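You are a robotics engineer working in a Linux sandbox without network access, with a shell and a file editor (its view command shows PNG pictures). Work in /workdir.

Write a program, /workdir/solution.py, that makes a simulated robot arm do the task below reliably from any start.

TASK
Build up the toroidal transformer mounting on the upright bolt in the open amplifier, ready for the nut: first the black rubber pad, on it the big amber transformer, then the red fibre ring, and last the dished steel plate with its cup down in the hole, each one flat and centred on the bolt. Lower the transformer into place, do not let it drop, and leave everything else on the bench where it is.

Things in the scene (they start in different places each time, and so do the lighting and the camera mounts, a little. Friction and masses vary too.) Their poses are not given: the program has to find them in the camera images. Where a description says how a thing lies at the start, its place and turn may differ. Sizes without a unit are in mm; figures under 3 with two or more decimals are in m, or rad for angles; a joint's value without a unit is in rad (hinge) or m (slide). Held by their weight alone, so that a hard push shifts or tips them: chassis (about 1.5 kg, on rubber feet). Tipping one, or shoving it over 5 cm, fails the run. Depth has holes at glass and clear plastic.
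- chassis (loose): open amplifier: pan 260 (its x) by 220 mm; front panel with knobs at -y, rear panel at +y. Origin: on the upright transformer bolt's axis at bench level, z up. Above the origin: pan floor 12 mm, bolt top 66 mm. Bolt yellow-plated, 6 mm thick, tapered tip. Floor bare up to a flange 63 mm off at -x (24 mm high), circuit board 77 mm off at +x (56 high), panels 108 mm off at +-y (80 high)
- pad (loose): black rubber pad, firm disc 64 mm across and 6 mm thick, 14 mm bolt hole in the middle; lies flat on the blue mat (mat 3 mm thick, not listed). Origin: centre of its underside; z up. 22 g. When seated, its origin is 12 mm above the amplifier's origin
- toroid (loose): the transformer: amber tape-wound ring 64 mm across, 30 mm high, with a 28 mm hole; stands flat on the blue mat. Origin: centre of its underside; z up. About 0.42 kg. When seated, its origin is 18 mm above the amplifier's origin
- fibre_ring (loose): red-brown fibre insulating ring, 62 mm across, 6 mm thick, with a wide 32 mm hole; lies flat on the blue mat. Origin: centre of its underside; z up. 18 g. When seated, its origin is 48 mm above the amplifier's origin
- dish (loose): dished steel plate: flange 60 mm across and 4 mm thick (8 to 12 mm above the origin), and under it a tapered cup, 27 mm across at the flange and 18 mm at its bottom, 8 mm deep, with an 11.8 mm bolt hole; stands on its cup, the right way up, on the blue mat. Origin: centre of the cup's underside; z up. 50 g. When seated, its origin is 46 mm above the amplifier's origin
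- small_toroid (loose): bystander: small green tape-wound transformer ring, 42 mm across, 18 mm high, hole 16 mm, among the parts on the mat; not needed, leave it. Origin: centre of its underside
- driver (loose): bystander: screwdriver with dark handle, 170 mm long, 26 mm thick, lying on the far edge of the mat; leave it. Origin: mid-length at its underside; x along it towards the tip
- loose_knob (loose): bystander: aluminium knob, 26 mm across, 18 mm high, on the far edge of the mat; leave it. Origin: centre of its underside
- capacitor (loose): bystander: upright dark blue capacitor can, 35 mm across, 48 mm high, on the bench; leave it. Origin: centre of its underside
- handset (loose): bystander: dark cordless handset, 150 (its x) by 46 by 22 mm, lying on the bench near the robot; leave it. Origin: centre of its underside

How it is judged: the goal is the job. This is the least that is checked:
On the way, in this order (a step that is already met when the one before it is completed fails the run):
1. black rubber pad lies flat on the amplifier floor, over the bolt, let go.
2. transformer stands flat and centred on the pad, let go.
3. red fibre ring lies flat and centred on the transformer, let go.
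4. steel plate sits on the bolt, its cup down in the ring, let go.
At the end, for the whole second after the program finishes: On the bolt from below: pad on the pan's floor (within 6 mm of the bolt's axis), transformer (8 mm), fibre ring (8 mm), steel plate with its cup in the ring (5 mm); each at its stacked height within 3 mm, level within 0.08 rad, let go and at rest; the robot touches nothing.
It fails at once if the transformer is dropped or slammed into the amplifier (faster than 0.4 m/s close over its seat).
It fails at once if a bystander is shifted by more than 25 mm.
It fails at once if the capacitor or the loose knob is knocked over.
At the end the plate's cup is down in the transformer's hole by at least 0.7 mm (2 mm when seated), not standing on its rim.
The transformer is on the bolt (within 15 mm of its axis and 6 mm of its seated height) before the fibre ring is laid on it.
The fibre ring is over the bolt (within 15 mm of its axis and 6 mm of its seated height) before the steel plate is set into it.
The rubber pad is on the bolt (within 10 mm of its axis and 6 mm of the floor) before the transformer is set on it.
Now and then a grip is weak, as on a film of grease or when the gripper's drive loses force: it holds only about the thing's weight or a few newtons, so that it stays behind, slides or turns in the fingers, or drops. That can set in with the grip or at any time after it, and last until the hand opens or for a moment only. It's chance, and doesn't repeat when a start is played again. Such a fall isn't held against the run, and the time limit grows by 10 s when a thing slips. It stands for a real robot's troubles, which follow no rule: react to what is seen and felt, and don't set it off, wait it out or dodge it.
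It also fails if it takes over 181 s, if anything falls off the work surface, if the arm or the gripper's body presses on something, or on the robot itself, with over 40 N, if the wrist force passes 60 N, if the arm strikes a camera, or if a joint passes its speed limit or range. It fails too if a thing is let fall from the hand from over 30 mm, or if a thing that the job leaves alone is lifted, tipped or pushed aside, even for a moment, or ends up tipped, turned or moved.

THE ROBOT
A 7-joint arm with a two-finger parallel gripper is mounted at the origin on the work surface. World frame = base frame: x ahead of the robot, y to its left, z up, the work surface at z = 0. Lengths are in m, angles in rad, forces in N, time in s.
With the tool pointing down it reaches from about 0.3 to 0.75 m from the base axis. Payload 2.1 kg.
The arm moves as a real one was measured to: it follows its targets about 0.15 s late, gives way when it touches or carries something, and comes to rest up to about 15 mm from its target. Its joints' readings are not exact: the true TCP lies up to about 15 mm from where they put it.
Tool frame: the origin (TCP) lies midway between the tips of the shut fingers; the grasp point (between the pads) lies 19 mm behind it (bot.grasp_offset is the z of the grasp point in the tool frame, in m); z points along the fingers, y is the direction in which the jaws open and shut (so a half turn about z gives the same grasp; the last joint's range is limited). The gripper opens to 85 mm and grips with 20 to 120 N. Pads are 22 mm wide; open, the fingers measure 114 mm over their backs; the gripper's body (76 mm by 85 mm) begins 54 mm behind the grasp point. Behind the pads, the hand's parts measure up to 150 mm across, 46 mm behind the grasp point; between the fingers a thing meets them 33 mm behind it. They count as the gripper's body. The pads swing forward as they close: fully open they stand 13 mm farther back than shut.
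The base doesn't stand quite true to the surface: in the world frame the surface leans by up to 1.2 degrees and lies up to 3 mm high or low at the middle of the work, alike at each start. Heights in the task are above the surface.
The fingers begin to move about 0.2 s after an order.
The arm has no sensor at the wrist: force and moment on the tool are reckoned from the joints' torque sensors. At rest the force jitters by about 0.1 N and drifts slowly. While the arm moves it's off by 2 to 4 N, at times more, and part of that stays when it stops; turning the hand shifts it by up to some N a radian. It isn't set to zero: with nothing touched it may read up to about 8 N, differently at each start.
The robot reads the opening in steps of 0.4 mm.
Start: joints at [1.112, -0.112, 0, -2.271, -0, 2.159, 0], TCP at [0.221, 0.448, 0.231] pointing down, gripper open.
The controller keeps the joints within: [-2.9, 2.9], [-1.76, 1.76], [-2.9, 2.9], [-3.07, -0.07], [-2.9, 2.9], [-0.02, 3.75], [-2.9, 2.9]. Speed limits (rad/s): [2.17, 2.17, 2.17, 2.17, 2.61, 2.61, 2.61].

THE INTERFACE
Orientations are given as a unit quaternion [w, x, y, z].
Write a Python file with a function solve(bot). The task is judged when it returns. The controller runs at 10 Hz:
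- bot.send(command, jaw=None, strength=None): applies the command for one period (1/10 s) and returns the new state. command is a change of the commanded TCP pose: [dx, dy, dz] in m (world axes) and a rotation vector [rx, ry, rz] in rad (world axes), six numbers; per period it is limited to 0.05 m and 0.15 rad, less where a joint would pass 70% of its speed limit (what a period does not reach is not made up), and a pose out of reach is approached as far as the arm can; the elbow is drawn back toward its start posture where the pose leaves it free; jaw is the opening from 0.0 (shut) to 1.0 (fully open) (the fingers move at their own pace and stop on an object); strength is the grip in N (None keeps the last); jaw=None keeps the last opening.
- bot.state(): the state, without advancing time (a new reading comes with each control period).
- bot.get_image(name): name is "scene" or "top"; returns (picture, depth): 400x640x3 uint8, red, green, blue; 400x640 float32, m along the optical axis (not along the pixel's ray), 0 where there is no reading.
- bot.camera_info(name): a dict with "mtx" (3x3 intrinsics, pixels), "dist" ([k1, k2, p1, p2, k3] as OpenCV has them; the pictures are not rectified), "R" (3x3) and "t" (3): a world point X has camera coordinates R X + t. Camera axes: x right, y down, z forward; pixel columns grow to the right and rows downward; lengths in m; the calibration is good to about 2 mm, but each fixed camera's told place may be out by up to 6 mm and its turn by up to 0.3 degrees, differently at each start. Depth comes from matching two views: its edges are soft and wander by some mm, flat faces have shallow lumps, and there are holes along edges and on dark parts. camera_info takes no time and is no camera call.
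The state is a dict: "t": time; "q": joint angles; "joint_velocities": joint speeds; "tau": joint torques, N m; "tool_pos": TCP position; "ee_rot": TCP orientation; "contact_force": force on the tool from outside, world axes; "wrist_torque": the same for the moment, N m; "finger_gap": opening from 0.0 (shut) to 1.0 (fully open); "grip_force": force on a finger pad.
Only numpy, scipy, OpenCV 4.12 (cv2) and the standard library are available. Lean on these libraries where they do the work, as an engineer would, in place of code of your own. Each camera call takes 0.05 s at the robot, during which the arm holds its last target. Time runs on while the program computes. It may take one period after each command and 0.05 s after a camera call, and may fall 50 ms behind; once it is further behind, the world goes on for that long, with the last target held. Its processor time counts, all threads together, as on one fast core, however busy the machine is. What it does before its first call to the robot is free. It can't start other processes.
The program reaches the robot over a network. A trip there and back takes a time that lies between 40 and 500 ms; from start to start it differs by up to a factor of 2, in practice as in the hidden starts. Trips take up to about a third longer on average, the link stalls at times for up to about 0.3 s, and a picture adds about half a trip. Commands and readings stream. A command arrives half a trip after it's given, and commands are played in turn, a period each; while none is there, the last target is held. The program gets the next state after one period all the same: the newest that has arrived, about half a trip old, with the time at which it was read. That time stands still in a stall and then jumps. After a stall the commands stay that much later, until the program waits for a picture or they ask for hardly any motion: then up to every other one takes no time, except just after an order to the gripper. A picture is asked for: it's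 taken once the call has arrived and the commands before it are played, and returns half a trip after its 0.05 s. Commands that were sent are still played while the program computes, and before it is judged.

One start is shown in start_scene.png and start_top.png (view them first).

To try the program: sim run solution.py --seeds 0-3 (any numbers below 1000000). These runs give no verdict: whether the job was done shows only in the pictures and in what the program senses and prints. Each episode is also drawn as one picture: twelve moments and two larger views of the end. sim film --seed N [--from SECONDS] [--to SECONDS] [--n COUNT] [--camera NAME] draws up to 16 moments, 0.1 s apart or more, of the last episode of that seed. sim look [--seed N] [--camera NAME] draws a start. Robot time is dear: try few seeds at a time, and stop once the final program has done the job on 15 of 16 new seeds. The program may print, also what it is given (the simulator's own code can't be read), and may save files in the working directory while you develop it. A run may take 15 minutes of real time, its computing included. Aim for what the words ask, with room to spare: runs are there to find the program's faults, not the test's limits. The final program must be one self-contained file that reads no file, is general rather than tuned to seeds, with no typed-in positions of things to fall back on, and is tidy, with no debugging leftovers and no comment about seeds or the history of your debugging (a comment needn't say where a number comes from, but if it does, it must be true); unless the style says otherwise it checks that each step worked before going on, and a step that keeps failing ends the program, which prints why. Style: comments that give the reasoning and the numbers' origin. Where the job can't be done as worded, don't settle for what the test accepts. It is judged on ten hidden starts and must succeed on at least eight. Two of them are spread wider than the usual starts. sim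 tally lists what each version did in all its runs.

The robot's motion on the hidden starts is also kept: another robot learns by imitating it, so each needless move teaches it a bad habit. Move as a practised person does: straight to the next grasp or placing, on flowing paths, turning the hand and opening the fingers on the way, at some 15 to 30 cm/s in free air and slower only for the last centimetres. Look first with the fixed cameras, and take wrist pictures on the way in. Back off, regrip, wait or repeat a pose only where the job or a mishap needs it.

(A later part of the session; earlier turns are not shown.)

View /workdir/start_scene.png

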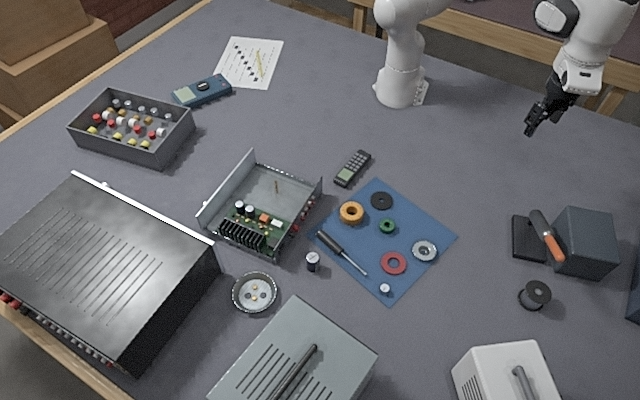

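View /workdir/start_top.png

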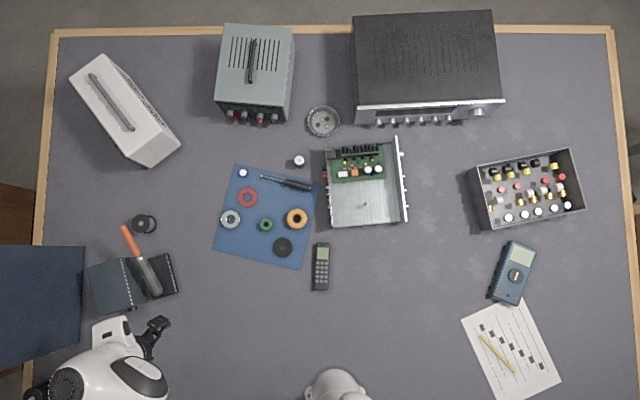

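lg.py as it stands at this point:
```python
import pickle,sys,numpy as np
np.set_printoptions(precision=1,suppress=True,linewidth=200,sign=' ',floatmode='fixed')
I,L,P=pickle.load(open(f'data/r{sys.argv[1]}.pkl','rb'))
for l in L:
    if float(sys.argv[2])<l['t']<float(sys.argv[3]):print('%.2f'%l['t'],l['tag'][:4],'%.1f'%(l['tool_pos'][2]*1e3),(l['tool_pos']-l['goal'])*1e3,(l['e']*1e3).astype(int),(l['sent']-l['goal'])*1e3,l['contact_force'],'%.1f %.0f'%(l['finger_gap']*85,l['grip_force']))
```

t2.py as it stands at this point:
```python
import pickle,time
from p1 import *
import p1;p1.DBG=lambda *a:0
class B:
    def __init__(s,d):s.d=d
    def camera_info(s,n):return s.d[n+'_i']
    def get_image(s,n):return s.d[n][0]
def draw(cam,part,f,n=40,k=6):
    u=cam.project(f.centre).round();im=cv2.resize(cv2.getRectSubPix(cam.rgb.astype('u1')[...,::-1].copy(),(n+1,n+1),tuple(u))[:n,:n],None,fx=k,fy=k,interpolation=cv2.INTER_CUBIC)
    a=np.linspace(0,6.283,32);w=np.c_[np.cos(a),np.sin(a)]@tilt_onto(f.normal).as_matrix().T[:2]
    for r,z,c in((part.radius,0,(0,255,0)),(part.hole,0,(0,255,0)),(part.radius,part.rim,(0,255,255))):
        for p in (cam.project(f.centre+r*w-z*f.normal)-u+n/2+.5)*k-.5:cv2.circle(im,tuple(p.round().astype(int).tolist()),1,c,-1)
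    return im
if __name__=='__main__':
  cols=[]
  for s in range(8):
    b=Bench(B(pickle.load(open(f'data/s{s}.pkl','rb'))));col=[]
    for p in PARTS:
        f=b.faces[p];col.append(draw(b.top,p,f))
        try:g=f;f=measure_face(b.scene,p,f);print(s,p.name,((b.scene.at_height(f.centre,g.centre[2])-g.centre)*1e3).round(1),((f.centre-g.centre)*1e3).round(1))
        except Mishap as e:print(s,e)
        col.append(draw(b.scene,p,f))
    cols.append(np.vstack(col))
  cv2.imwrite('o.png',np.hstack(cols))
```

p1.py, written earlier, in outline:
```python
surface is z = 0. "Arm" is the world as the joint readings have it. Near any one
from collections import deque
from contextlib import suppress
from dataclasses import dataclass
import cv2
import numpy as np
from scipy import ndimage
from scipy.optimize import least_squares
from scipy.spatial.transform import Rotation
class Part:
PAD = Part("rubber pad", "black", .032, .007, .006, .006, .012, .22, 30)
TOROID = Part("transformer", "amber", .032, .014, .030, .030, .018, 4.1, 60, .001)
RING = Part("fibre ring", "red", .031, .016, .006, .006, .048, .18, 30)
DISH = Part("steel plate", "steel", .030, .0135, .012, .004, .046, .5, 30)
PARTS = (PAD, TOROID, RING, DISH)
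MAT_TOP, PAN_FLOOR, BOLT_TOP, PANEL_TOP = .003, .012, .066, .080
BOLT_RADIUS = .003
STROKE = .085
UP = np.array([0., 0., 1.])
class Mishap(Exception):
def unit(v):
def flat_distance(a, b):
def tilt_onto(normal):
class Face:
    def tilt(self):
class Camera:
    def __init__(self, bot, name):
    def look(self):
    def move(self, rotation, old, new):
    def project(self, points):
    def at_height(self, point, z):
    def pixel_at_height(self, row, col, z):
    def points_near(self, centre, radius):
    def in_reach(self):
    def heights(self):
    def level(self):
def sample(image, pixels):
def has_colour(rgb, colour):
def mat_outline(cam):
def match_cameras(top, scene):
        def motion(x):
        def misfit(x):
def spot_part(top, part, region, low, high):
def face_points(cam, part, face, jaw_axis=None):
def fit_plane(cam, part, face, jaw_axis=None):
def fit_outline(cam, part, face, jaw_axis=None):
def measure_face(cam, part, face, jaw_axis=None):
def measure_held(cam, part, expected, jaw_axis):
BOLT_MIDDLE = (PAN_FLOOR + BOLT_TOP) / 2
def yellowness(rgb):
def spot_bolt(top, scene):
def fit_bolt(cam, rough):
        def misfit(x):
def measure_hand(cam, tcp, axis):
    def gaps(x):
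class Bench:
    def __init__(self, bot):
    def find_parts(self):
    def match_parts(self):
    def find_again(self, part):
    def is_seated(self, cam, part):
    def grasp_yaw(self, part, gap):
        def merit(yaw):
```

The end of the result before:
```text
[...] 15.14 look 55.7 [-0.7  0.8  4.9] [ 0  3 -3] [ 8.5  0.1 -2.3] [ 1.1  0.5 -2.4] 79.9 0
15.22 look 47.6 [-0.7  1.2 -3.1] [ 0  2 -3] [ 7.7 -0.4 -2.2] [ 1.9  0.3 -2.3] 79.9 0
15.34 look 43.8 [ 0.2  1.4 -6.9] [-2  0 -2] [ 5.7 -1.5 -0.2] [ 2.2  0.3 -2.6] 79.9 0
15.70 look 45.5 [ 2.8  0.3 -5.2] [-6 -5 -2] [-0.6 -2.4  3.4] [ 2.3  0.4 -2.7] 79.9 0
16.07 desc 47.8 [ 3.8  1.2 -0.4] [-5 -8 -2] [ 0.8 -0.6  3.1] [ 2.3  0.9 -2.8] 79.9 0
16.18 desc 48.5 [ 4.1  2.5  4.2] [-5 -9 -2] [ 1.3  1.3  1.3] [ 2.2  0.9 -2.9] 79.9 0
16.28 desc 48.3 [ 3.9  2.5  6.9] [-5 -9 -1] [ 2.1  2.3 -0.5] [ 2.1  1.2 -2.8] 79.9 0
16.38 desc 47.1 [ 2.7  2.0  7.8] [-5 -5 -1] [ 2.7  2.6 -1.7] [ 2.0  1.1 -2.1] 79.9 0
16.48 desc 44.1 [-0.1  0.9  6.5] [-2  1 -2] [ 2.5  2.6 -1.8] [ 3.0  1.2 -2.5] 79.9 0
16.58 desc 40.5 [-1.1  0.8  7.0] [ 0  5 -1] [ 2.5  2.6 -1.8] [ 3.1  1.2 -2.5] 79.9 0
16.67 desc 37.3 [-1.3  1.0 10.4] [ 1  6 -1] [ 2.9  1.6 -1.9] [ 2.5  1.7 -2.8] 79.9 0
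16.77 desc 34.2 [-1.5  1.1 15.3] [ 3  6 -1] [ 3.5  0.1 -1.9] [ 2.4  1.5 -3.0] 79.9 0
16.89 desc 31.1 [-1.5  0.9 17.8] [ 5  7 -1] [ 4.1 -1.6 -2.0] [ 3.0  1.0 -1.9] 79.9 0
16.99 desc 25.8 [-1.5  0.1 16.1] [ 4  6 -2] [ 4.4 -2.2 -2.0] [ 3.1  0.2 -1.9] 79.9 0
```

```bash
cd /workdir; python3 lg.py 167488 22 29;echo; python3 lg.py 167488 42 52; cat > t4.py <<'E'
import sys
from t2 import *
import p1
rows=[]
for f in sys.argv[1:]:
    I,L,P=pickle.load(open(f'data/r{f}.pkl','rb'))
    d={n+'_i':I[n] for n in I};d['top']=[P[0][1]];d['scene']=[P[1][1]];bot=B(d);b=Bench(bot);row=[];row2=[];k=0
    for n,r,s in P[2:]:
        if n!='scene':continue
        d[n]=[r];b.scene.look();R=Rotation.from_quat(np.roll(s['ee_rot'],-1)).as_matrix()
        if s['grip_force']>10 and k<4:
            p=PARTS[k];k+=1;tp=s['tool_pos']+np.r_[measure_hand(b.scene,s['tool_pos'],R[:,2]),0];tp[2]=.08+p.height
            try:fc=measure_held(b.scene,p,tp,R[:,1])
            except Mishap as e:print(e);fc=Face(tp,UP)
            row.append(draw(b.scene,p,fc,48,9))
        elif k:row2.append(draw(b.scene,p,Face(np.r_[b.bolt[:2],p.seat+p.height],UP),48,9))
    rows+=[np.hstack((r+r[:1]*4)[:4]) for r in(row,row2)]
cv2.imwrite('o.png',np.vstack(rows))
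E
python3 t4.py 278326 167488
```

View /workdir/o.png

```text
22.06 trav 119.7 [  7.2 -86.6   4.3] [  8   1 -29] [ 2.6 -0.2 11.7] [-1.8 -1.4 -3.8] 62.0 66
22.18 trav 119.0 [  4.5 -81.5   3.6] [  4   2 -27] [ 2.6 -0.1 11.4] [-3.2 -1.7 -5.1] 62.0 66
22.27 trav 117.4 [  3.1 -82.6   2.0] [  1   2 -27] [  2.6   0.1  11.2] [-2.3 -3.1 -4.2] 62.0 66
22.38 trav 116.6 [  2.7 -83.1   1.3] [  0   0 -27] [  2.6   0.2  11.0] [-2.7 -2.5 -4.5] 62.0 66
22.44 trav 116.5 [  2.4 -92.3   1.2] [  0   0 -30] [  2.7   0.4  11.0] [-3.3 -3.0 -4.8] 62.0 66
22.57 trav 116.9 [  1.8 -82.2   1.5] [  0  -3 -25] [  2.7   0.5  11.0] [-2.9 -1.2 -4.4] 62.0 66
22.68 trav 117.3 [  0.8 -82.0   1.9] [  0  -6 -25] [ 3.6  0.8  9.8] [-2.6 -1.6 -4.9] 62.0 66
22.77 trav 117.7 [ -1.4 -82.3   2.3] [  0  -8 -25] [ 4.5  1.1  8.7] [-1.3 -2.5 -3.8] 62.0 66
22.88 trav 118.3 [ -4.6 -83.0   3.0] [  0 -11 -24] [ 3.0  1.1  9.1] [-2.6 -1.4 -4.5] 62.0 66
22.98 trav 120.1 [ -6.5 -83.6   4.8] [  1 -17 -24] [ 3.3  1.3  9.0] [-4.3 -2.8 -4.9] 62.0 66
23.07 trav 121.6 [ -4.6 -83.3   6.3] [  7 -21 -23] [ 3.6  1.4  8.9] [-3.3 -1.3 -3.8] 62.0 66
23.18 trav 121.2 [ -3.4 -83.3   5.8] [ 11 -15 -23] [ 3.9  1.6  8.9] [-2.0 -2.3 -4.9] 62.0 66
23.27 trav 119.8 [ -3.0 -81.6   4.5] [ 12 -11 -22] [ 3.9  1.7  8.8] [-2.4 -2.4 -4.2] 62.0 66
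23.38 trav 118.9 [ -3.0 -73.8   3.6] [ 13  -9 -20] [ 4.0  1.8  8.8] [-2.3 -3.3 -5.2] 62.0 66
23.45 trav 118.9 [ -3.2 -65.2   3.5] [ 13  -8 -16] [ 4.0  1.9  8.7] [-2.2 -1.5 -4.9] 62.0 66
23.57 trav 119.4 [ -3.6 -38.6   4.5] [13 -7 -7] [ 4.2  1.8  8.6] [-2.7 -0.7 -5.1] 62.0 66
23.67 trav 119.3 [ -3.7 -16.1  10.5] [12 -6  0] [ 7.1  2.4  7.7] [-2.3 -0.9 -4.9] 62.0 66
23.77 trav 118.4 [-3.4 -0.2 19.3] [12 -4  6] [ 13.0   4.9   5.9] [-2.9 -0.8 -5.0] 62.0 66
23.86 trav 116.7 [-2.1  6.6 27.3] [10 -1  8] [ 13.2   5.1   5.7] [-2.2 -1.5 -4.3] 62.0 66
23.98 trav 111.2 [  0.7   5.1  27.5] [ 5  0  5] [ 13.3   4.9   5.6] [-2.0 -0.5 -3.6] 62.0 66
24.07 trav 103.2 [  2.7   2.1  19.9] [ 1  0  2] [ 10.9   3.1   6.1] [-2.6 -3.2 -4.7] 62.0 66
24.18 look 92.1 [ 4.4  1.6  8.8] [ 1 -1  0] [ 6.6  0.2  8.1] [-3.0 -1.7 -3.2] 62.0 66
24.27 look 82.3 [ 4.5  2.4 -1.0] [ 0  0  1] [ 5.6 -0.6  9.5] [-2.8 -1.5 -4.9] 62.0 66
24.38 look 78.6 [ 4.3  2.8 -4.7] [-1 -1  3] [ 5.2 -0.6  9.7] [-3.2 -1.2 -5.6] 62.0 66
24.77 desc 83.1 [ 7.5  2.4  2.3] [ -6 -11   4] [ 3.9  0.6  9.9] [-2.6 -1.2 -4.8] 62.0 66
24.87 desc 82.8 [ 9.9  3.5  4.3] [ -7 -11   4] [  3.0   1.3  10.0] [-2.5 -1.5 -4.9] 62.0 66
24.97 desc 82.2 [ 11.6   4.3   5.5] [ -8 -10   4] [  2.5   1.7  10.1] [-2.2 -1.1 -4.7] 62.0 66
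25.07 desc 80.4 [ 10.0   3.8   5.1] [-8 -5  2] [  2.1   1.9  10.1] [-1.7 -1.4 -4.4] 62.0 66
25.16 desc 77.9 [ 7.3  3.3  3.6] [-5  0 -1] [  1.9   1.9  10.1] [-1.5 -1.2 -4.1] 62.0 66
25.26 desc 75.4 [ 4.5  2.7  1.9] [-2  2  0] [  1.7   1.8  10.1] [-2.0 -0.7 -4.0] 62.0 66
25.37 desc 74.2 [ 2.9  2.2  1.2] [ 0  4  1] [  1.6   1.7  10.1] [-1.8 -0.8 -4.4] 62.0 66
25.47 desc 73.8 [ 2.5  1.9  1.2] [ 2  5  1] [  1.6   1.2  10.0] [-1.8 -0.8 -4.0] 62.0 66
25.56 desc 73.4 [ 2.5  1.7  1.1] [ 3  5  0] [  1.8   0.4  10.0] [-1.7 -0.9 -4.3] 62.0 66
25.67 desc 72.7 [ 2.4  1.3  0.7] [ 5  5  0] [ 2.2 -0.5  9.9] [-1.5 -0.9 -4.2] 62.0 66
25.77 desc 72.1 [ 2.4  0.8  0.3] [ 4  4  0] [ 2.6 -1.5  9.8] [-1.4 -0.8 -4.1] 62.0 66
25.86 desc 71.6 [ 2.5  0.4 -0.1] [ 1  2  0] [ 2.5 -1.6  9.8] [-1.6 -0.6 -4.3] 62.0 66
25.97 desc 71.1 [ 2.6  0.0 -0.5] [-2  0  1] [ 2.2 -1.5  9.8] [-1.4 -0.6 -4.3] 62.0 66
26.07 desc 70.9 [ 2.6 -0.2 -0.6] [-7 -3  3] [ 1.6 -0.9  9.9] [-1.5 -1.2 -4.4] 62.0 66
26.17 desc 70.8 [ 2.5 -0.2 -0.7] [-10  -5   5] [  0.5   0.5  10.0] [-2.0 -1.1 -4.5] 62.0 66
26.26 desc 70.8 [ 2.3 -0.2 -0.6] [-12  -6   6] [-0.5  1.6 10.1] [-1.7 -0.9 -4.7] 62.0 66
26.37 desc 70.8 [ 2.2 -0.4 -0.6] [-12  -7   6] [-0.5  1.3 10.2] [-1.6 -1.0 -4.7] 62.0 66
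26.43 desc 70.9 [ 1.9 -0.1 -0.5] [-10  -6   4] [-0.6  1.2 10.3] [-1.6 -1.8 -4.8] 62.0 66
26.52 desc 71.0 [ 1.1  0.8 -0.4] [-6 -3 -1] [-0.7  1.2 10.3] [-1.5 -1.9 -5.2] 62.0 66
26.67 desc 71.2 [ 0.3  1.6  2.3] [ 0  0 -6] [ 0.1  1.7  8.8] [-1.6 -2.1 -4.8] 62.0 66
26.77 desc 71.3 [ 0.1  1.6  7.4] [ 2  1 -3] [ 2.4  2.7  5.2] [-1.7 -2.3 -4.8] 62.0 66
26.80 desc 71.2 [  0.1   1.5  14.9] [ 2  2 -2] [ 3.1  1.4  5.1] [-1.7 -2.4 -4.7] 62.0 66
26.97 desc 70.0 [-0.4  0.9 21.7] [ 4  3 -1] [ 3.8  0.1  5.1] [-1.7 -2.1 -4.9] 62.0 66
27.06 desc 67.1 [-1.4  0.1 26.8] [ 4  3  0] [ 4.4 -0.9  5.0] [-1.9 -2.0 -4.4] 62.0 66
27.12 desc 64.3 [-1.7 -0.3 31.0] [ 4  4  0] [ 5.2 -0.6  5.1] [-1.8 -2.6 -4.4] 62.0 66
27.27 desc 56.5 [-1.6 -1.1 27.8] [ 5  3  0] [ 6.4  0.4  5.2] [-2.1 -2.1 -4.7] 62.0 66
27.37 desc 48.3 [-1.5 -2.1 22.5] [ 4  3 -1] [ 8.4  1.8  5.3] [-2.5 -1.8 -4.6] 62.0 66
27.47 desc 39.3 [-1.4 -2.9 15.4] [ 1  2 -1] [ 9.1  2.3  5.3] [-2.4 -2.6 -5.4] 62.0 66
27.56 desc 31.9 [-1.4 -2.8  9.8] [ 0  0  0] [ 9.2  2.5  5.2] [-2.8 -2.1 -5.4] 62.0 66
27.67 desc 26.0 [-1.5 -2.2  5.8] [-2 -2  2] [ 9.3  2.7  5.2] [-2.8 -2.1 -4.7] 62.0 66
27.76 desc 23.9 [-1.0 -1.5  5.4] [-3 -5  3] [ 8.8  3.4  5.2] [-2.8 -1.7 -4.0] 62.0 66
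27.86 desc 23.2 [ 0.1 -0.9  6.6] [-3 -7  4] [ 7.7  4.0  5.4] [-2.4 -1.4 -3.8] 62.0 66
27.96 desc 22.4 [ 0.8 -0.8  7.5] [-4 -7  4] [ 6.4  4.8  5.7] [-2.5 -1.2 -3.9] 62.0 66
28.07 desc 20.7 [ 1.0 -0.8  7.7] [-4 -7  4] [ 5.8  5.3  5.7] [-4.7 -3.6  3.6] 62.0 67
28.18 let_ 20.8 [ 1.2 -0.7  0.0] [-4 -8  4] [-6.2 -1.7  4.8] [-3.0 -2.5 -0.3] 62.0 66
28.27 let_ 20.7 [ 1.1 -0.6 -0.0] [-3 -7  3] [-6.2 -1.7  4.8] [-2.9 -3.2  0.9] 62.0 66
28.35 let_ 20.6 [ 1.0 -0.6 -0.1] [-2 -6  1] [-6.2 -1.7  4.8] [-2.7 -4.1  2.2] 62.0 67
28.47 let_ 20.6 [ 0.9 -0.5 -0.2] [ 0 -5 -1] [-6.2 -1.7  4.8] [-1.9 -4.1  2.0] 62.0 67
28.57 let_ 20.6 [ 0.5 -0.5 -0.2] [ 0 -3 -3] [-6.2 -1.7  4.8] [-0.2 -2.6  0.0] 62.0 67
28.67 let_ 20.2 [-0.5 -0.9 -0.5] [-1  0 -4] [-6.2 -1.7  4.8] [-2.2 -2.3 -0.7] 67.6 0
28.77 trav 19.9 [-1.5 -1.3 -4.5] [-2  4 -5] [-6.1 -1.5  4.9] [-1.7 -1.8 -0.7] 79.5 0
28.86 trav 19.8 [ -1.7  -1.3 -14.1] [-2  4 -6] [-6.8 -1.8  4.9] [-1.8 -1.7 -0.8] 79.9 0
28.98 trav 19.8 [ -1.8  -1.3 -27.9] [-2  5 -6] [-7.9 -2.6  4.9] [-1.5 -1.7 -1.1] 79.9 0

42.03 trav 113.2 [ 31.2 119.1  -2.1] [-4 11 -4] [ 0.1 -1.6  4.8] [-2.4 -0.2 -1.2] 76.0 0
42.13 trav 113.8 [ 30.1 118.5  -1.5] [-3 10 -3] [ 0.1 -1.7  4.8] [-2.4 -2.1 -0.1] 76.0 0
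42.24 trav 113.9 [ 28.6 115.4  -1.4] [-2  9 -4] [ 0.0 -1.8  4.7] [-3.5 -2.0 -0.8] 76.0 0
42.34 trav 114.0 [ 27.6 114.5  -1.3] [ 0  7 -3] [-0.0 -2.0  4.7] [-1.8 -0.9 -0.5] 76.0 0
42.43 trav 114.2 [ 26.5 112.3  -1.0] [ 0  5 -3] [-0.1 -2.1  4.6] [-2.7 -1.4 -0.3] 76.0 0
42.53 trav 114.6 [  23.5  100.8    4.8] [ 1  3 -3] [-0.2 -2.3  4.6] [-2.3 -0.5 -1.6] 76.0 0
42.63 trav 114.9 [ 18.9  81.4  16.4] [ 2  1 -3] [ 3.1 -3.0 -1.0] [-3.1 -1.0 -0.1] 76.0 0
42.73 trav 115.2 [ 13.1  56.1  31.3] [ 2  0 -4] [ 2.8 -3.5 -1.0] [-2.9 -2.4 -1.6] 76.0 0
42.83 trav 115.4 [  7.2  30.4  46.9] [ 3 -2 -4] [ 2.5 -4.0 -1.1] [-3.6 -2.6 -1.0] 76.0 0
42.94 trav 113.9 [  1.6   8.8  59.0] [ 4 -4 -3] [ 2.2 -4.4 -1.1] [-2.4 -2.6  0.4] 76.0 0
43.02 trav 109.5 [-2.0 -0.3 63.9] [ 6 -7 -2] [ 2.2 -4.3 -1.3] [-3.4 -2.6  1.4] 76.0 0
43.12 trav 97.5 [-4.4 -4.3 54.5] [ 6 -8  0] [ 4.3 -4.8 -1.0] [-3.4 -2.4  1.4] 76.0 0
43.23 look 79.2 [-5.1 -3.9 36.2] [ 3 -7  2] [ 4.8 -4.5 -0.0] [-3.6 -1.7 -0.1] 76.0 0
43.34 look 60.5 [-4.7 -2.7 17.5] [ 0 -5  4] [ 3.5 -3.2  0.0] [-2.3 -1.6 -0.9] 76.0 0
43.42 look 48.5 [-4.7 -2.8  5.5] [-1 -4  6] [ 2.6 -2.0 -0.0] [-1.3 -1.4 -0.9] 76.0 0
43.54 look 38.6 [-4.4 -3.7 -4.4] [-5 -5  6] [ 1.6  0.0  0.0] [-1.4 -2.2 -1.8] 76.0 0
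44.07 look 40.3 [ 2.8  1.2 -2.7] [ -3 -10   7] [-0.8  0.4  2.9] [-1.9 -3.0 -0.5] 76.0 0
44.43 desc 40.5 [ 1.1 -0.1  0.1] [ 0 -4  5] [ 0.2  0.4  0.6] [-2.0 -2.5 -0.7] 76.0 0
44.52 desc 40.6 [-0.4 -1.2  5.1] [ 0 -4  4] [ 7.1 -0.3 -1.5] [-1.9 -2.6 -0.9] 76.0 0
44.63 desc 40.5 [-0.9 -1.1 12.5] [ 0 -4  5] [ 7.7 -0.6 -1.7] [-1.8 -2.8 -1.2] 76.0 0
44.73 desc 39.8 [-1.1  0.1 19.1] [ 1 -2  4] [ 7.6 -1.1 -1.7] [-2.0 -2.9 -1.0] 76.0 0
44.83 desc 36.3 [-0.5  1.4 20.4] [ 1 -4  4] [ 7.6 -1.0 -1.7] [-2.0 -2.5 -0.4] 76.0 0
44.93 desc 28.9 [-0.2  1.5 16.0] [ 0 -6  5] [ 7.6 -1.0 -1.7] [-2.0 -2.7  0.6] 76.0 0
45.03 desc 21.0 [-0.7  0.8 10.1] [-1 -5  5] [ 7.4 -1.3 -1.7] [-2.4 -2.4 -0.2] 76.0 0
45.13 desc 14.5 [-0.7  0.2  4.3] [-2 -5  4] [ 4.5 -0.6 -0.9] [-2.9 -2.8 -0.6] 76.0 0
45.23 desc 10.7 [-0.1 -0.1  0.6] [-2 -4  3] [ 0.6  0.7  0.2] [-2.9 -2.2 -0.3] 76.0 0
45.34 pick 8.5 [ 0.6 -0.1 -1.7] [-1 -4  2] [ 0.6  0.7  0.2] [-2.3 -1.9  0.0] 76.0 0
45.42 pick 8.1 [ 0.9 -0.1 -2.0] [-1 -4  1] [ 0.6  0.7  0.2] [-1.9 -2.0  0.1] 76.0 0
45.52 pick 8.3 [ 1.2 -0.2 -1.8] [ 0 -4  0] [ 0.6  0.7  0.2] [-2.2 -2.0 -0.2] 76.0 0
45.63 pick 8.5 [ 1.2  0.0 -1.7] [ 2 -2 -1] [ 0.6  0.7  0.2] [-2.2 -2.1 -0.4] 73.6 0
45.72 pick 8.6 [ 1.3  0.2 -1.6] [ 3 -2 -1] [ 0.6  0.7  0.2] [-2.2 -2.5 -0.3] 62.0 0
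45.83 pick 9.0 [ 1.9  0.2 -1.2] [ 4 -3 -2] [ 0.6  0.7  0.2] [-2.0 -2.7 -0.4] 56.8 32
45.92 pick 8.9 [ 1.9  0.4 -1.3] [ 5 -3 -3] [ 0.6  0.7  0.2] [-2.5 -2.6  0.3] 56.8 32
46.02 trav 8.9 [ 1.9  0.5 -4.6] [ 6 -3 -3] [-4.3 -0.4  7.6] [-2.8 -2.7  0.5] 56.8 32
46.12 trav 8.9 [  1.9   0.5 -13.4] [ 6 -3 -4] [-7.6 -1.0  7.8] [-2.9 -2.6  0.6] 56.8 32
46.18 trav 8.9 [  1.9   0.6 -26.3] [ 7 -3 -5] [-7.8 -1.1  7.9] [-3.0 -2.8  0.6] 56.8 32
46.33 trav 10.4 [  1.7  -0.1 -40.3] [ 2 -1  0] [-7.9 -1.1  8.0] [-2.9 -2.4 -1.4] 56.8 32
46.43 trav 16.2 [  1.1  -4.4 -51.0] [ 0  0  2] [-8.0 -1.2  8.0] [-2.5 -2.1 -1.1] 56.8 32
46.53 trav 24.8 [ -0.4 -15.9 -58.6] [-1  1  3] [-8.1 -1.1  7.9] [-2.1 -2.5 -2.7] 56.8 32
46.62 trav 34.6 [ -3.5 -35.3 -63.0] [-1  1  4] [-7.6  0.5  7.8] [-3.2 -3.1 -2.7] 56.8 32
46.73 trav 53.1 [ -7.5 -60.1 -55.5] [-1  0  4] [-7.2  1.8  7.8] [-1.8 -1.9 -1.9] 56.8 32
46.84 trav 72.9 [-11.8 -82.7 -41.7] [ 0  0  3] [-7.1  1.9  7.7] [-2.3 -3.7 -1.6] 56.8 32
46.93 trav 89.1 [-15.1 -97.3 -26.2] [ 3 -1  4] [-7.1  1.8  7.6] [-2.6 -3.9 -1.0] 56.8 32
47.03 trav 104.0 [-17.2 -99.6 -11.3] [ 8 -3  6] [-7.2  1.7  7.4] [-2.5 -4.2 -0.4] 56.8 32
47.13 trav 114.3 [-19.4 -95.6  -1.0] [10 -6 10] [-2.8  0.6  5.5] [-2.6 -2.6  0.1] 56.8 32
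47.23 trav 119.5 [-21.9 -92.2   4.2] [11 -8 12] [ 0.7  0.3  2.8] [-2.7 -2.6 -1.4] 56.8 32
47.33 trav 121.1 [-25.1 -94.4   5.8] [11 -9 12] [ 0.9  0.5  2.6] [-3.8 -2.3 -1.6] 56.8 32
47.42 trav 122.1 [-26.9 -96.2   6.8] [ 10 -11  12] [ 1.2  0.6  2.4] [-3.3 -3.7 -0.2] 56.8 32
47.54 trav 122.0 [-24.0 -93.7   6.7] [  9 -12  11] [ 1.4  0.7  2.2] [-2.5 -3.3 -0.1] 56.8 32
47.63 trav 120.1 [-22.0 -96.6   4.8] [  9 -11  10] [ 1.6  0.8  2.1] [-1.7 -3.1 -1.5] 56.8 32
47.72 trav 118.0 [ -21.8 -100.9    2.7] [10 -9  9] [ 1.7  0.9  1.9] [-1.3 -2.0 -0.9] 56.8 32
47.79 trav 116.8 [ -22.8 -107.3    1.5] [10 -7  9] [ 1.7  0.9  1.9] [-2.3 -2.0 -1.2] 56.8 32
47.93 trav 116.9 [-21.1 -95.0   1.6] [11 -6  9] [ 1.8  1.0  1.9] [-1.4 -2.2 -0.8] 56.8 32
48.01 trav 117.4 [-22.0 -97.8   2.1] [11 -6  8] [ 1.8  1.0  2.0] [-2.4 -2.3 -0.2] 56.8 32
48.13 trav 118.2 [-19.4 -80.0   2.8] [11 -6  8] [ 1.9  1.0  1.9] [-2.1 -3.2 -0.8] 56.8 32
48.22 trav 118.3 [-17.2 -65.5   3.0] [11 -6  7] [ 2.0  1.0  1.8] [-1.5 -2.4 -1.4] 56.8 32
48.33 trav 118.0 [-12.4 -37.1   4.4] [11 -5  7] [ 2.5  0.4  1.6] [-2.5 -1.9 -0.5] 56.8 32
48.43 trav 117.1 [ -8.7 -15.0  11.0] [11 -4  7] [10.5  3.6 -0.9] [-2.0 -0.7 -1.2] 56.8 32
48.53 trav 115.5 [-5.5 -0.2 19.0] [ 10   0   6] [11.3  3.6 -1.1] [-2.0 -1.5 -1.1] 56.8 32
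48.63 trav 113.5 [-2.4  5.7 24.8] [ 7  2  4] [11.5  3.7 -1.1] [-3.6 -1.0 -1.1] 56.8 32
48.73 trav 109.6 [  0.6   4.5  23.3] [ 3  2  1] [11.6  3.5 -1.1] [-3.6 -1.4 -0.4] 56.8 32
48.83 look 102.9 [  2.5   2.1  16.7] [ 0  1 -1] [ 8.1  1.0  0.1] [-2.0 -2.1  0.0] 56.8 32
48.93 look 92.1 [ 3.7  1.4  5.9] [-1  1 -3] [ 4.4 -1.7  2.5] [-2.1 -2.6  0.2] 56.8 32
49.02 look 83.9 [ 3.8  2.1 -2.4] [-1  1 -3] [ 3.9 -2.0  3.0] [-1.8 -3.2 -0.5] 56.8 32
49.13 look 79.8 [ 3.8  2.5 -6.4] [-3  0 -3] [ 3.6 -2.1  3.2] [-2.1 -2.6 -0.9] 56.8 32
49.59 desc 83.7 [ 3.9  1.5 -0.0] [-6 -6 -4] [ 2.8 -1.1  3.2] [-1.9 -2.7 -1.4] 56.8 32
49.68 desc 83.6 [ 1.7  2.8  2.2] [-7 -6 -3] [ 3.0  1.3  1.0] [-2.0 -2.6 -1.2] 56.8 32
49.78 desc 83.4 [ 0.5  3.3  3.8] [-7 -6 -4] [ 3.6  2.5 -0.7] [-1.9 -2.7 -1.0] 56.8 32
49.87 desc 82.9 [ 0.4  2.4  4.6] [-8 -5 -3] [ 3.7  3.0 -1.4] [-1.9 -3.0 -0.5] 56.8 32
49.99 desc 81.5 [ 0.1  0.5  4.2] [-8 -2 -3] [ 3.7  3.0 -1.4] [-2.7 -2.6 -0.3] 56.8 32
50.09 desc 79.4 [ 0.5 -0.4  5.6] [-5  0 -2] [ 3.7  3.0 -1.4] [-2.7 -2.7  0.2] 56.8 32
50.18 desc 76.6 [ 0.6 -0.3  8.8] [-2  1 -2] [ 3.7  3.0 -1.4] [-2.8 -2.5  0.3] 56.8 32
50.29 desc 74.0 [  0.5   0.1  12.0] [ 0  2 -2] [ 3.8  2.8 -1.4] [-3.0 -2.0  0.4] 56.8 32
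50.39 desc 71.7 [  0.5   0.3  13.4] [ 1  3 -1] [ 4.1  2.3 -1.4] [-2.5 -2.0  1.3] 56.8 32
50.49 desc 67.6 [  0.6   0.2  11.8] [ 2  4 -1] [ 4.5  1.6 -1.4] [-2.6 -2.3  1.7] 56.8 32
50.59 desc 61.3 [ 0.7 -0.1  7.3] [ 3  5 -1] [ 4.9  0.7 -1.5] [-2.1 -3.3  1.7] 56.8 32
50.69 desc 55.4 [ 1.0 -0.3  3.1] [ 2  4 -1] [ 5.2  0.2 -1.5] [-2.5 -2.7  0.2] 56.8 32
50.79 desc 54.8 [ 2.2 -0.1  4.4] [ 1  0  0] [ 5.0  0.4 -1.6] [-2.4 -3.2  4.3] 56.8 34
50.88 let_ 54.6 [ 2.1 -0.2 -0.2] [-1 -1  0] [-5.2 -5.5  4.6] [-2.7 -2.9  5.3] 56.8 35
50.98 let_ 54.4 [ 2.2 -0.1 -0.4] [-5 -4  2] [-5.2 -5.5  4.6] [-3.0 -2.8  7.0] 56.8 36
51.09 let_ 54.3 [ 2.2 -0.1 -0.5] [-10  -6   4] [-5.2 -5.5  4.7] [-2.4 -2.5  7.8] 56.8 36
51.19 let_ 54.6 [ 2.1 -0.1 -0.2] [-11  -7   5] [-5.2 -5.5  4.7] [-1.7 -1.9  2.2] 56.8 33
51.29 let_ 54.5 [ 2.0 -0.4 -0.2] [-12  -7   5] [-5.2 -5.5  4.7] [-1.7 -1.8  0.9] 59.2 0
51.39 let_ 54.1 [ 1.6 -1.5 -0.7] [-15  -5   5] [-5.2 -5.5  4.7] [-2.2 -1.9  0.4] 72.9 0
51.49 trav 54.0 [ 1.6 -2.0 -3.2] [-16  -5   4] [-7.6 -3.1  5.2] [-2.3 -1.7  0.3] 76.0 0
51.60 trav 54.0 [ 1.7 -2.1 -9.9] [-17  -5   5] [-7.5 -3.4  5.3] [-2.3 -1.7  0.3] 76.0 0
51.69 trav 54.0 [  1.6  -1.9 -20.2] [-16  -5   4] [-7.7 -3.2  5.4] [-2.4 -1.5  0.0] 76.0 0
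51.77 trav 54.2 [  0.8  -1.0 -33.0] [-12  -1  -1] [-7.8 -3.0  5.4] [-2.1 -1.6 -0.3] 76.0 0
51.90 trav 59.3 [  0.3   0.2 -43.0] [-5  1 -3] [-7.9 -2.9  5.5] [-2.1 -1.5 -1.7] 76.0 0
51.98 trav 67.0 [  2.6   1.9 -51.5] [-3  1 -2] [-7.9 -2.9  5.5] [-2.2 -1.6 -2.1] 76.0 0
```

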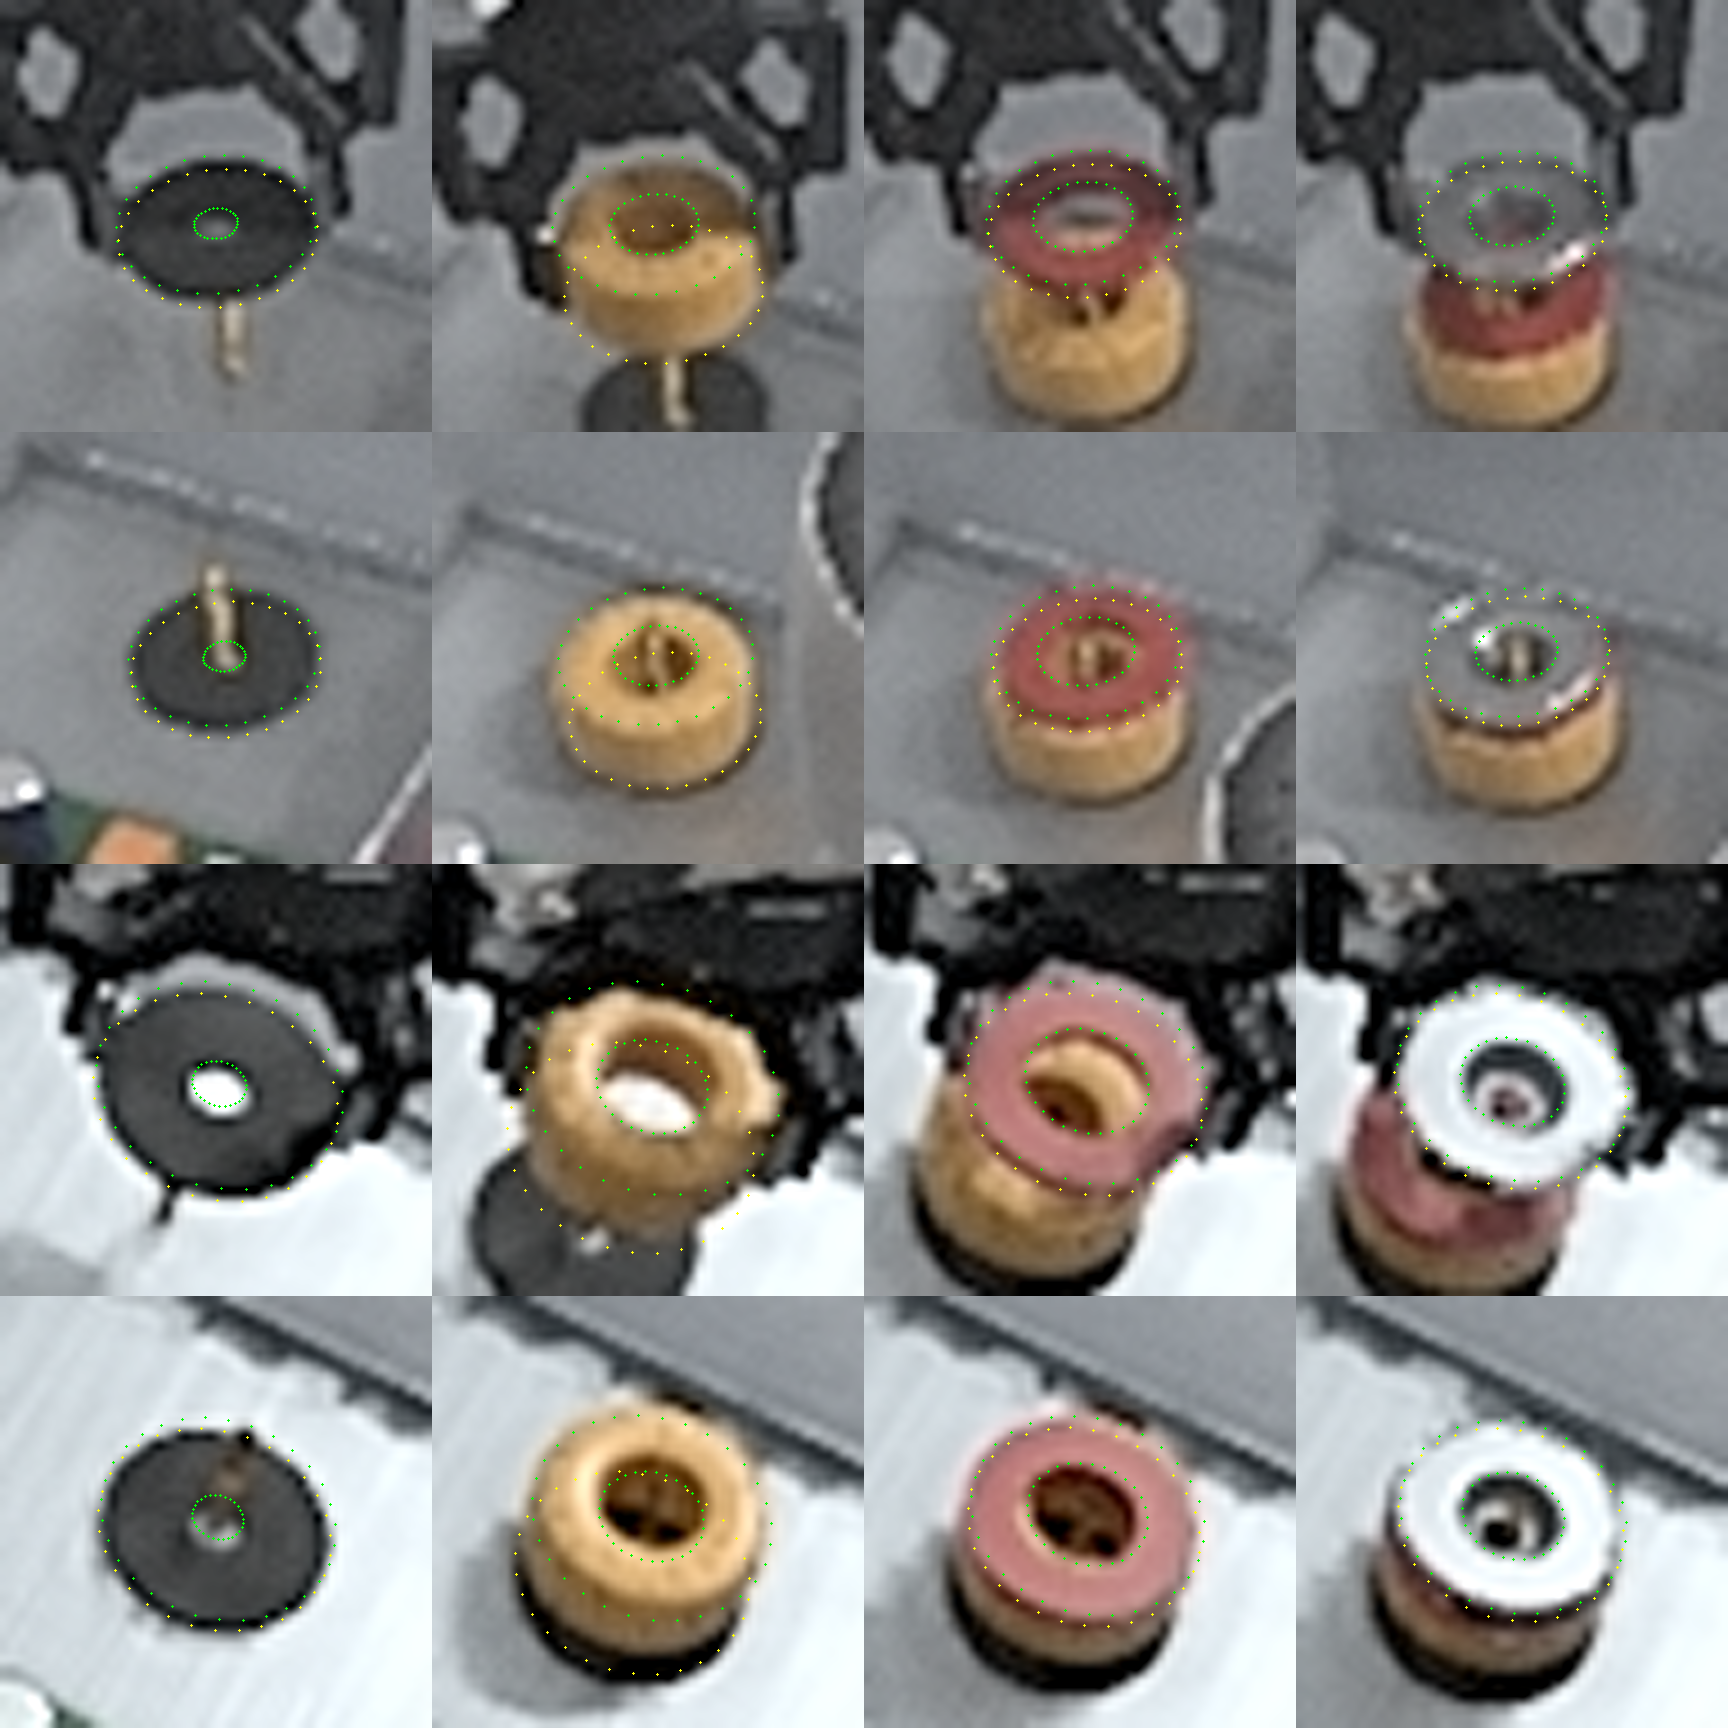

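```bash
cd /workdir; cat > t5.py <<'E'
import sys
from t2 import *
rows=[]
for f in sys.argv[1:]:
    I,L,P=pickle.load(open(f'data/r{f}.pkl','rb'))
    d={n+'_i':I[n] for n in I};d['top']=[P[0][1]];d['scene']=[P[1][1]];bot=B(d);b=Bench(bot);row=[]
    for n,r,s in [p for p in P[2:] if p[0]=='scene'][:6]:
        d[n]=[r];b.scene.look();R=Rotation.from_quat(np.roll(s['ee_rot'],-1)).as_matrix()
        pts,_=b.scene.points_near(s['tool_pos']+.2*UP,.15);l=Rotation.from_rotvec(-UP*b.view_yaw).apply(tilt_onto(-R[:,2]).inv().apply(pts-s['tool_pos']))*1e3
        l=l[np.hypot(*l[:,:2].T)<90]
        m=(l[:,2]>228)&(l[:,2]<255);x=least_squares(lambda x:np.hypot(*(l[m,:2]-x[:2]).T)-x[2],[0,0,42],loss='cauchy').x;print(x.round(1),end=' ')
        for lo,hi in((138,150),(150,170),(265,290),(290,320)):
            m=(l[:,2]>lo)&(l[:,2]<hi);print((least_squares(lambda y:np.hypot(*(l[m,:2]-y[:2]).T)-y[2],x,loss='cauchy').x-x*(1,1,0)).round(1),end=' ')
        print()
        l[:,:2]-=x[:2];rr=np.hypot(*l[:,:2].T);o=np.zeros((900,320,3),'u1')
        C=cv2.applyColorMap(np.clip((rr-34)/14*255,0,255).astype('u1')[:,None],cv2.COLORMAP_TURBO)[:,0]
        for p,c in zip(l,C):cv2.circle(o,(int(160+2*p[1]),int(900-2.5*p[2])),3,c.tolist(),-1)
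        for g in range(0,360,20):cv2.putText(o,str(g),(0,int(900-2.5*g)),0,.4,(255,)*3)
        row.append(o)
    rows.append(np.hstack(row))
cv2.imwrite('o.png',np.vstack(rows))
E
python3 t5.py 278326 167488
```

View /workdir/o.png

```text
[-0.2  2.  39. ] [-28.7 -11.8  65.1] [-22.2 -14.7  61.6] [ 2.2 -1.  39.3] [-15.9   7.9  57.4] 
[-2.1  3.1 41.6] [ 4.8  1.  33.7] [-38.  -10.9  76.8] [ 0.5 -0.3 43.2] [-5.2 -0.2 47.8] 
[-0.5  2.4 40.2] [-30.4 -18.8  72.5] [-7.  -5.3 46.9] [-12.2   8.7  57.5] [-19.2   5.8  60.3] 
[-1.4  4.5 40.4] [ 4.2 -0.7 32.4] [-0.5 -4.8 38.5] [-0.4 -0.1 42.5] [-9.4  1.4 49.8] 
[ 0.1  1.9 40.1] [-7.2 -0.5 42.9] [-27.5 -19.8  69.8] [-0.7 -0.2 42.6] [-14.8   6.1  56.4] 
[-2.9  1.9 41.3] [ 0.9  0.7 36.7] [-21.6  -9.4  60.5] [ 1.3 -0.2 42.1] [-6.3  0.1 47.8] 
[ 0.7 -1.2 42.2] [ 3.3  4.3 36.9] [ 2.4  2.5 37.7] [ 1.4 -1.5 43.8] [-6.6 -6.2 49.9] 
[-2.3  0.4 42.7] [ 5.3  1.  33.4] [-15.9 -10.6  57.6] [-20.    1.4  64.5] [-19.6   0.1  64.1] 
[ 3.4 -1.8 41.3] [ 2.4  6.6 34.6] [-0.6  4.5 36.6] [-0.5  1.6 43.8] [-5.1 -1.9 47.8] 
[-1.   0.5 41.6] [ 2.3  1.2 35.2] [-19.4 -18.3  64. ] [-3.6 -1.  48.4] [-20.6   0.1  64.7] 
[ 1.9  1.6 40.6] [-0.6 -0.4 37.7] [-1.4 -1.6 39.8] [ 0.1 -2.6 44.7] [-12.5  -4.   54.8] 
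[-0.9  1.  41.2] [ 2.   0.1 35.7] [-32.7 -32.6  81.7] [-3.4 -0.6 48.3] [-20.6  -1.   64.3]
```

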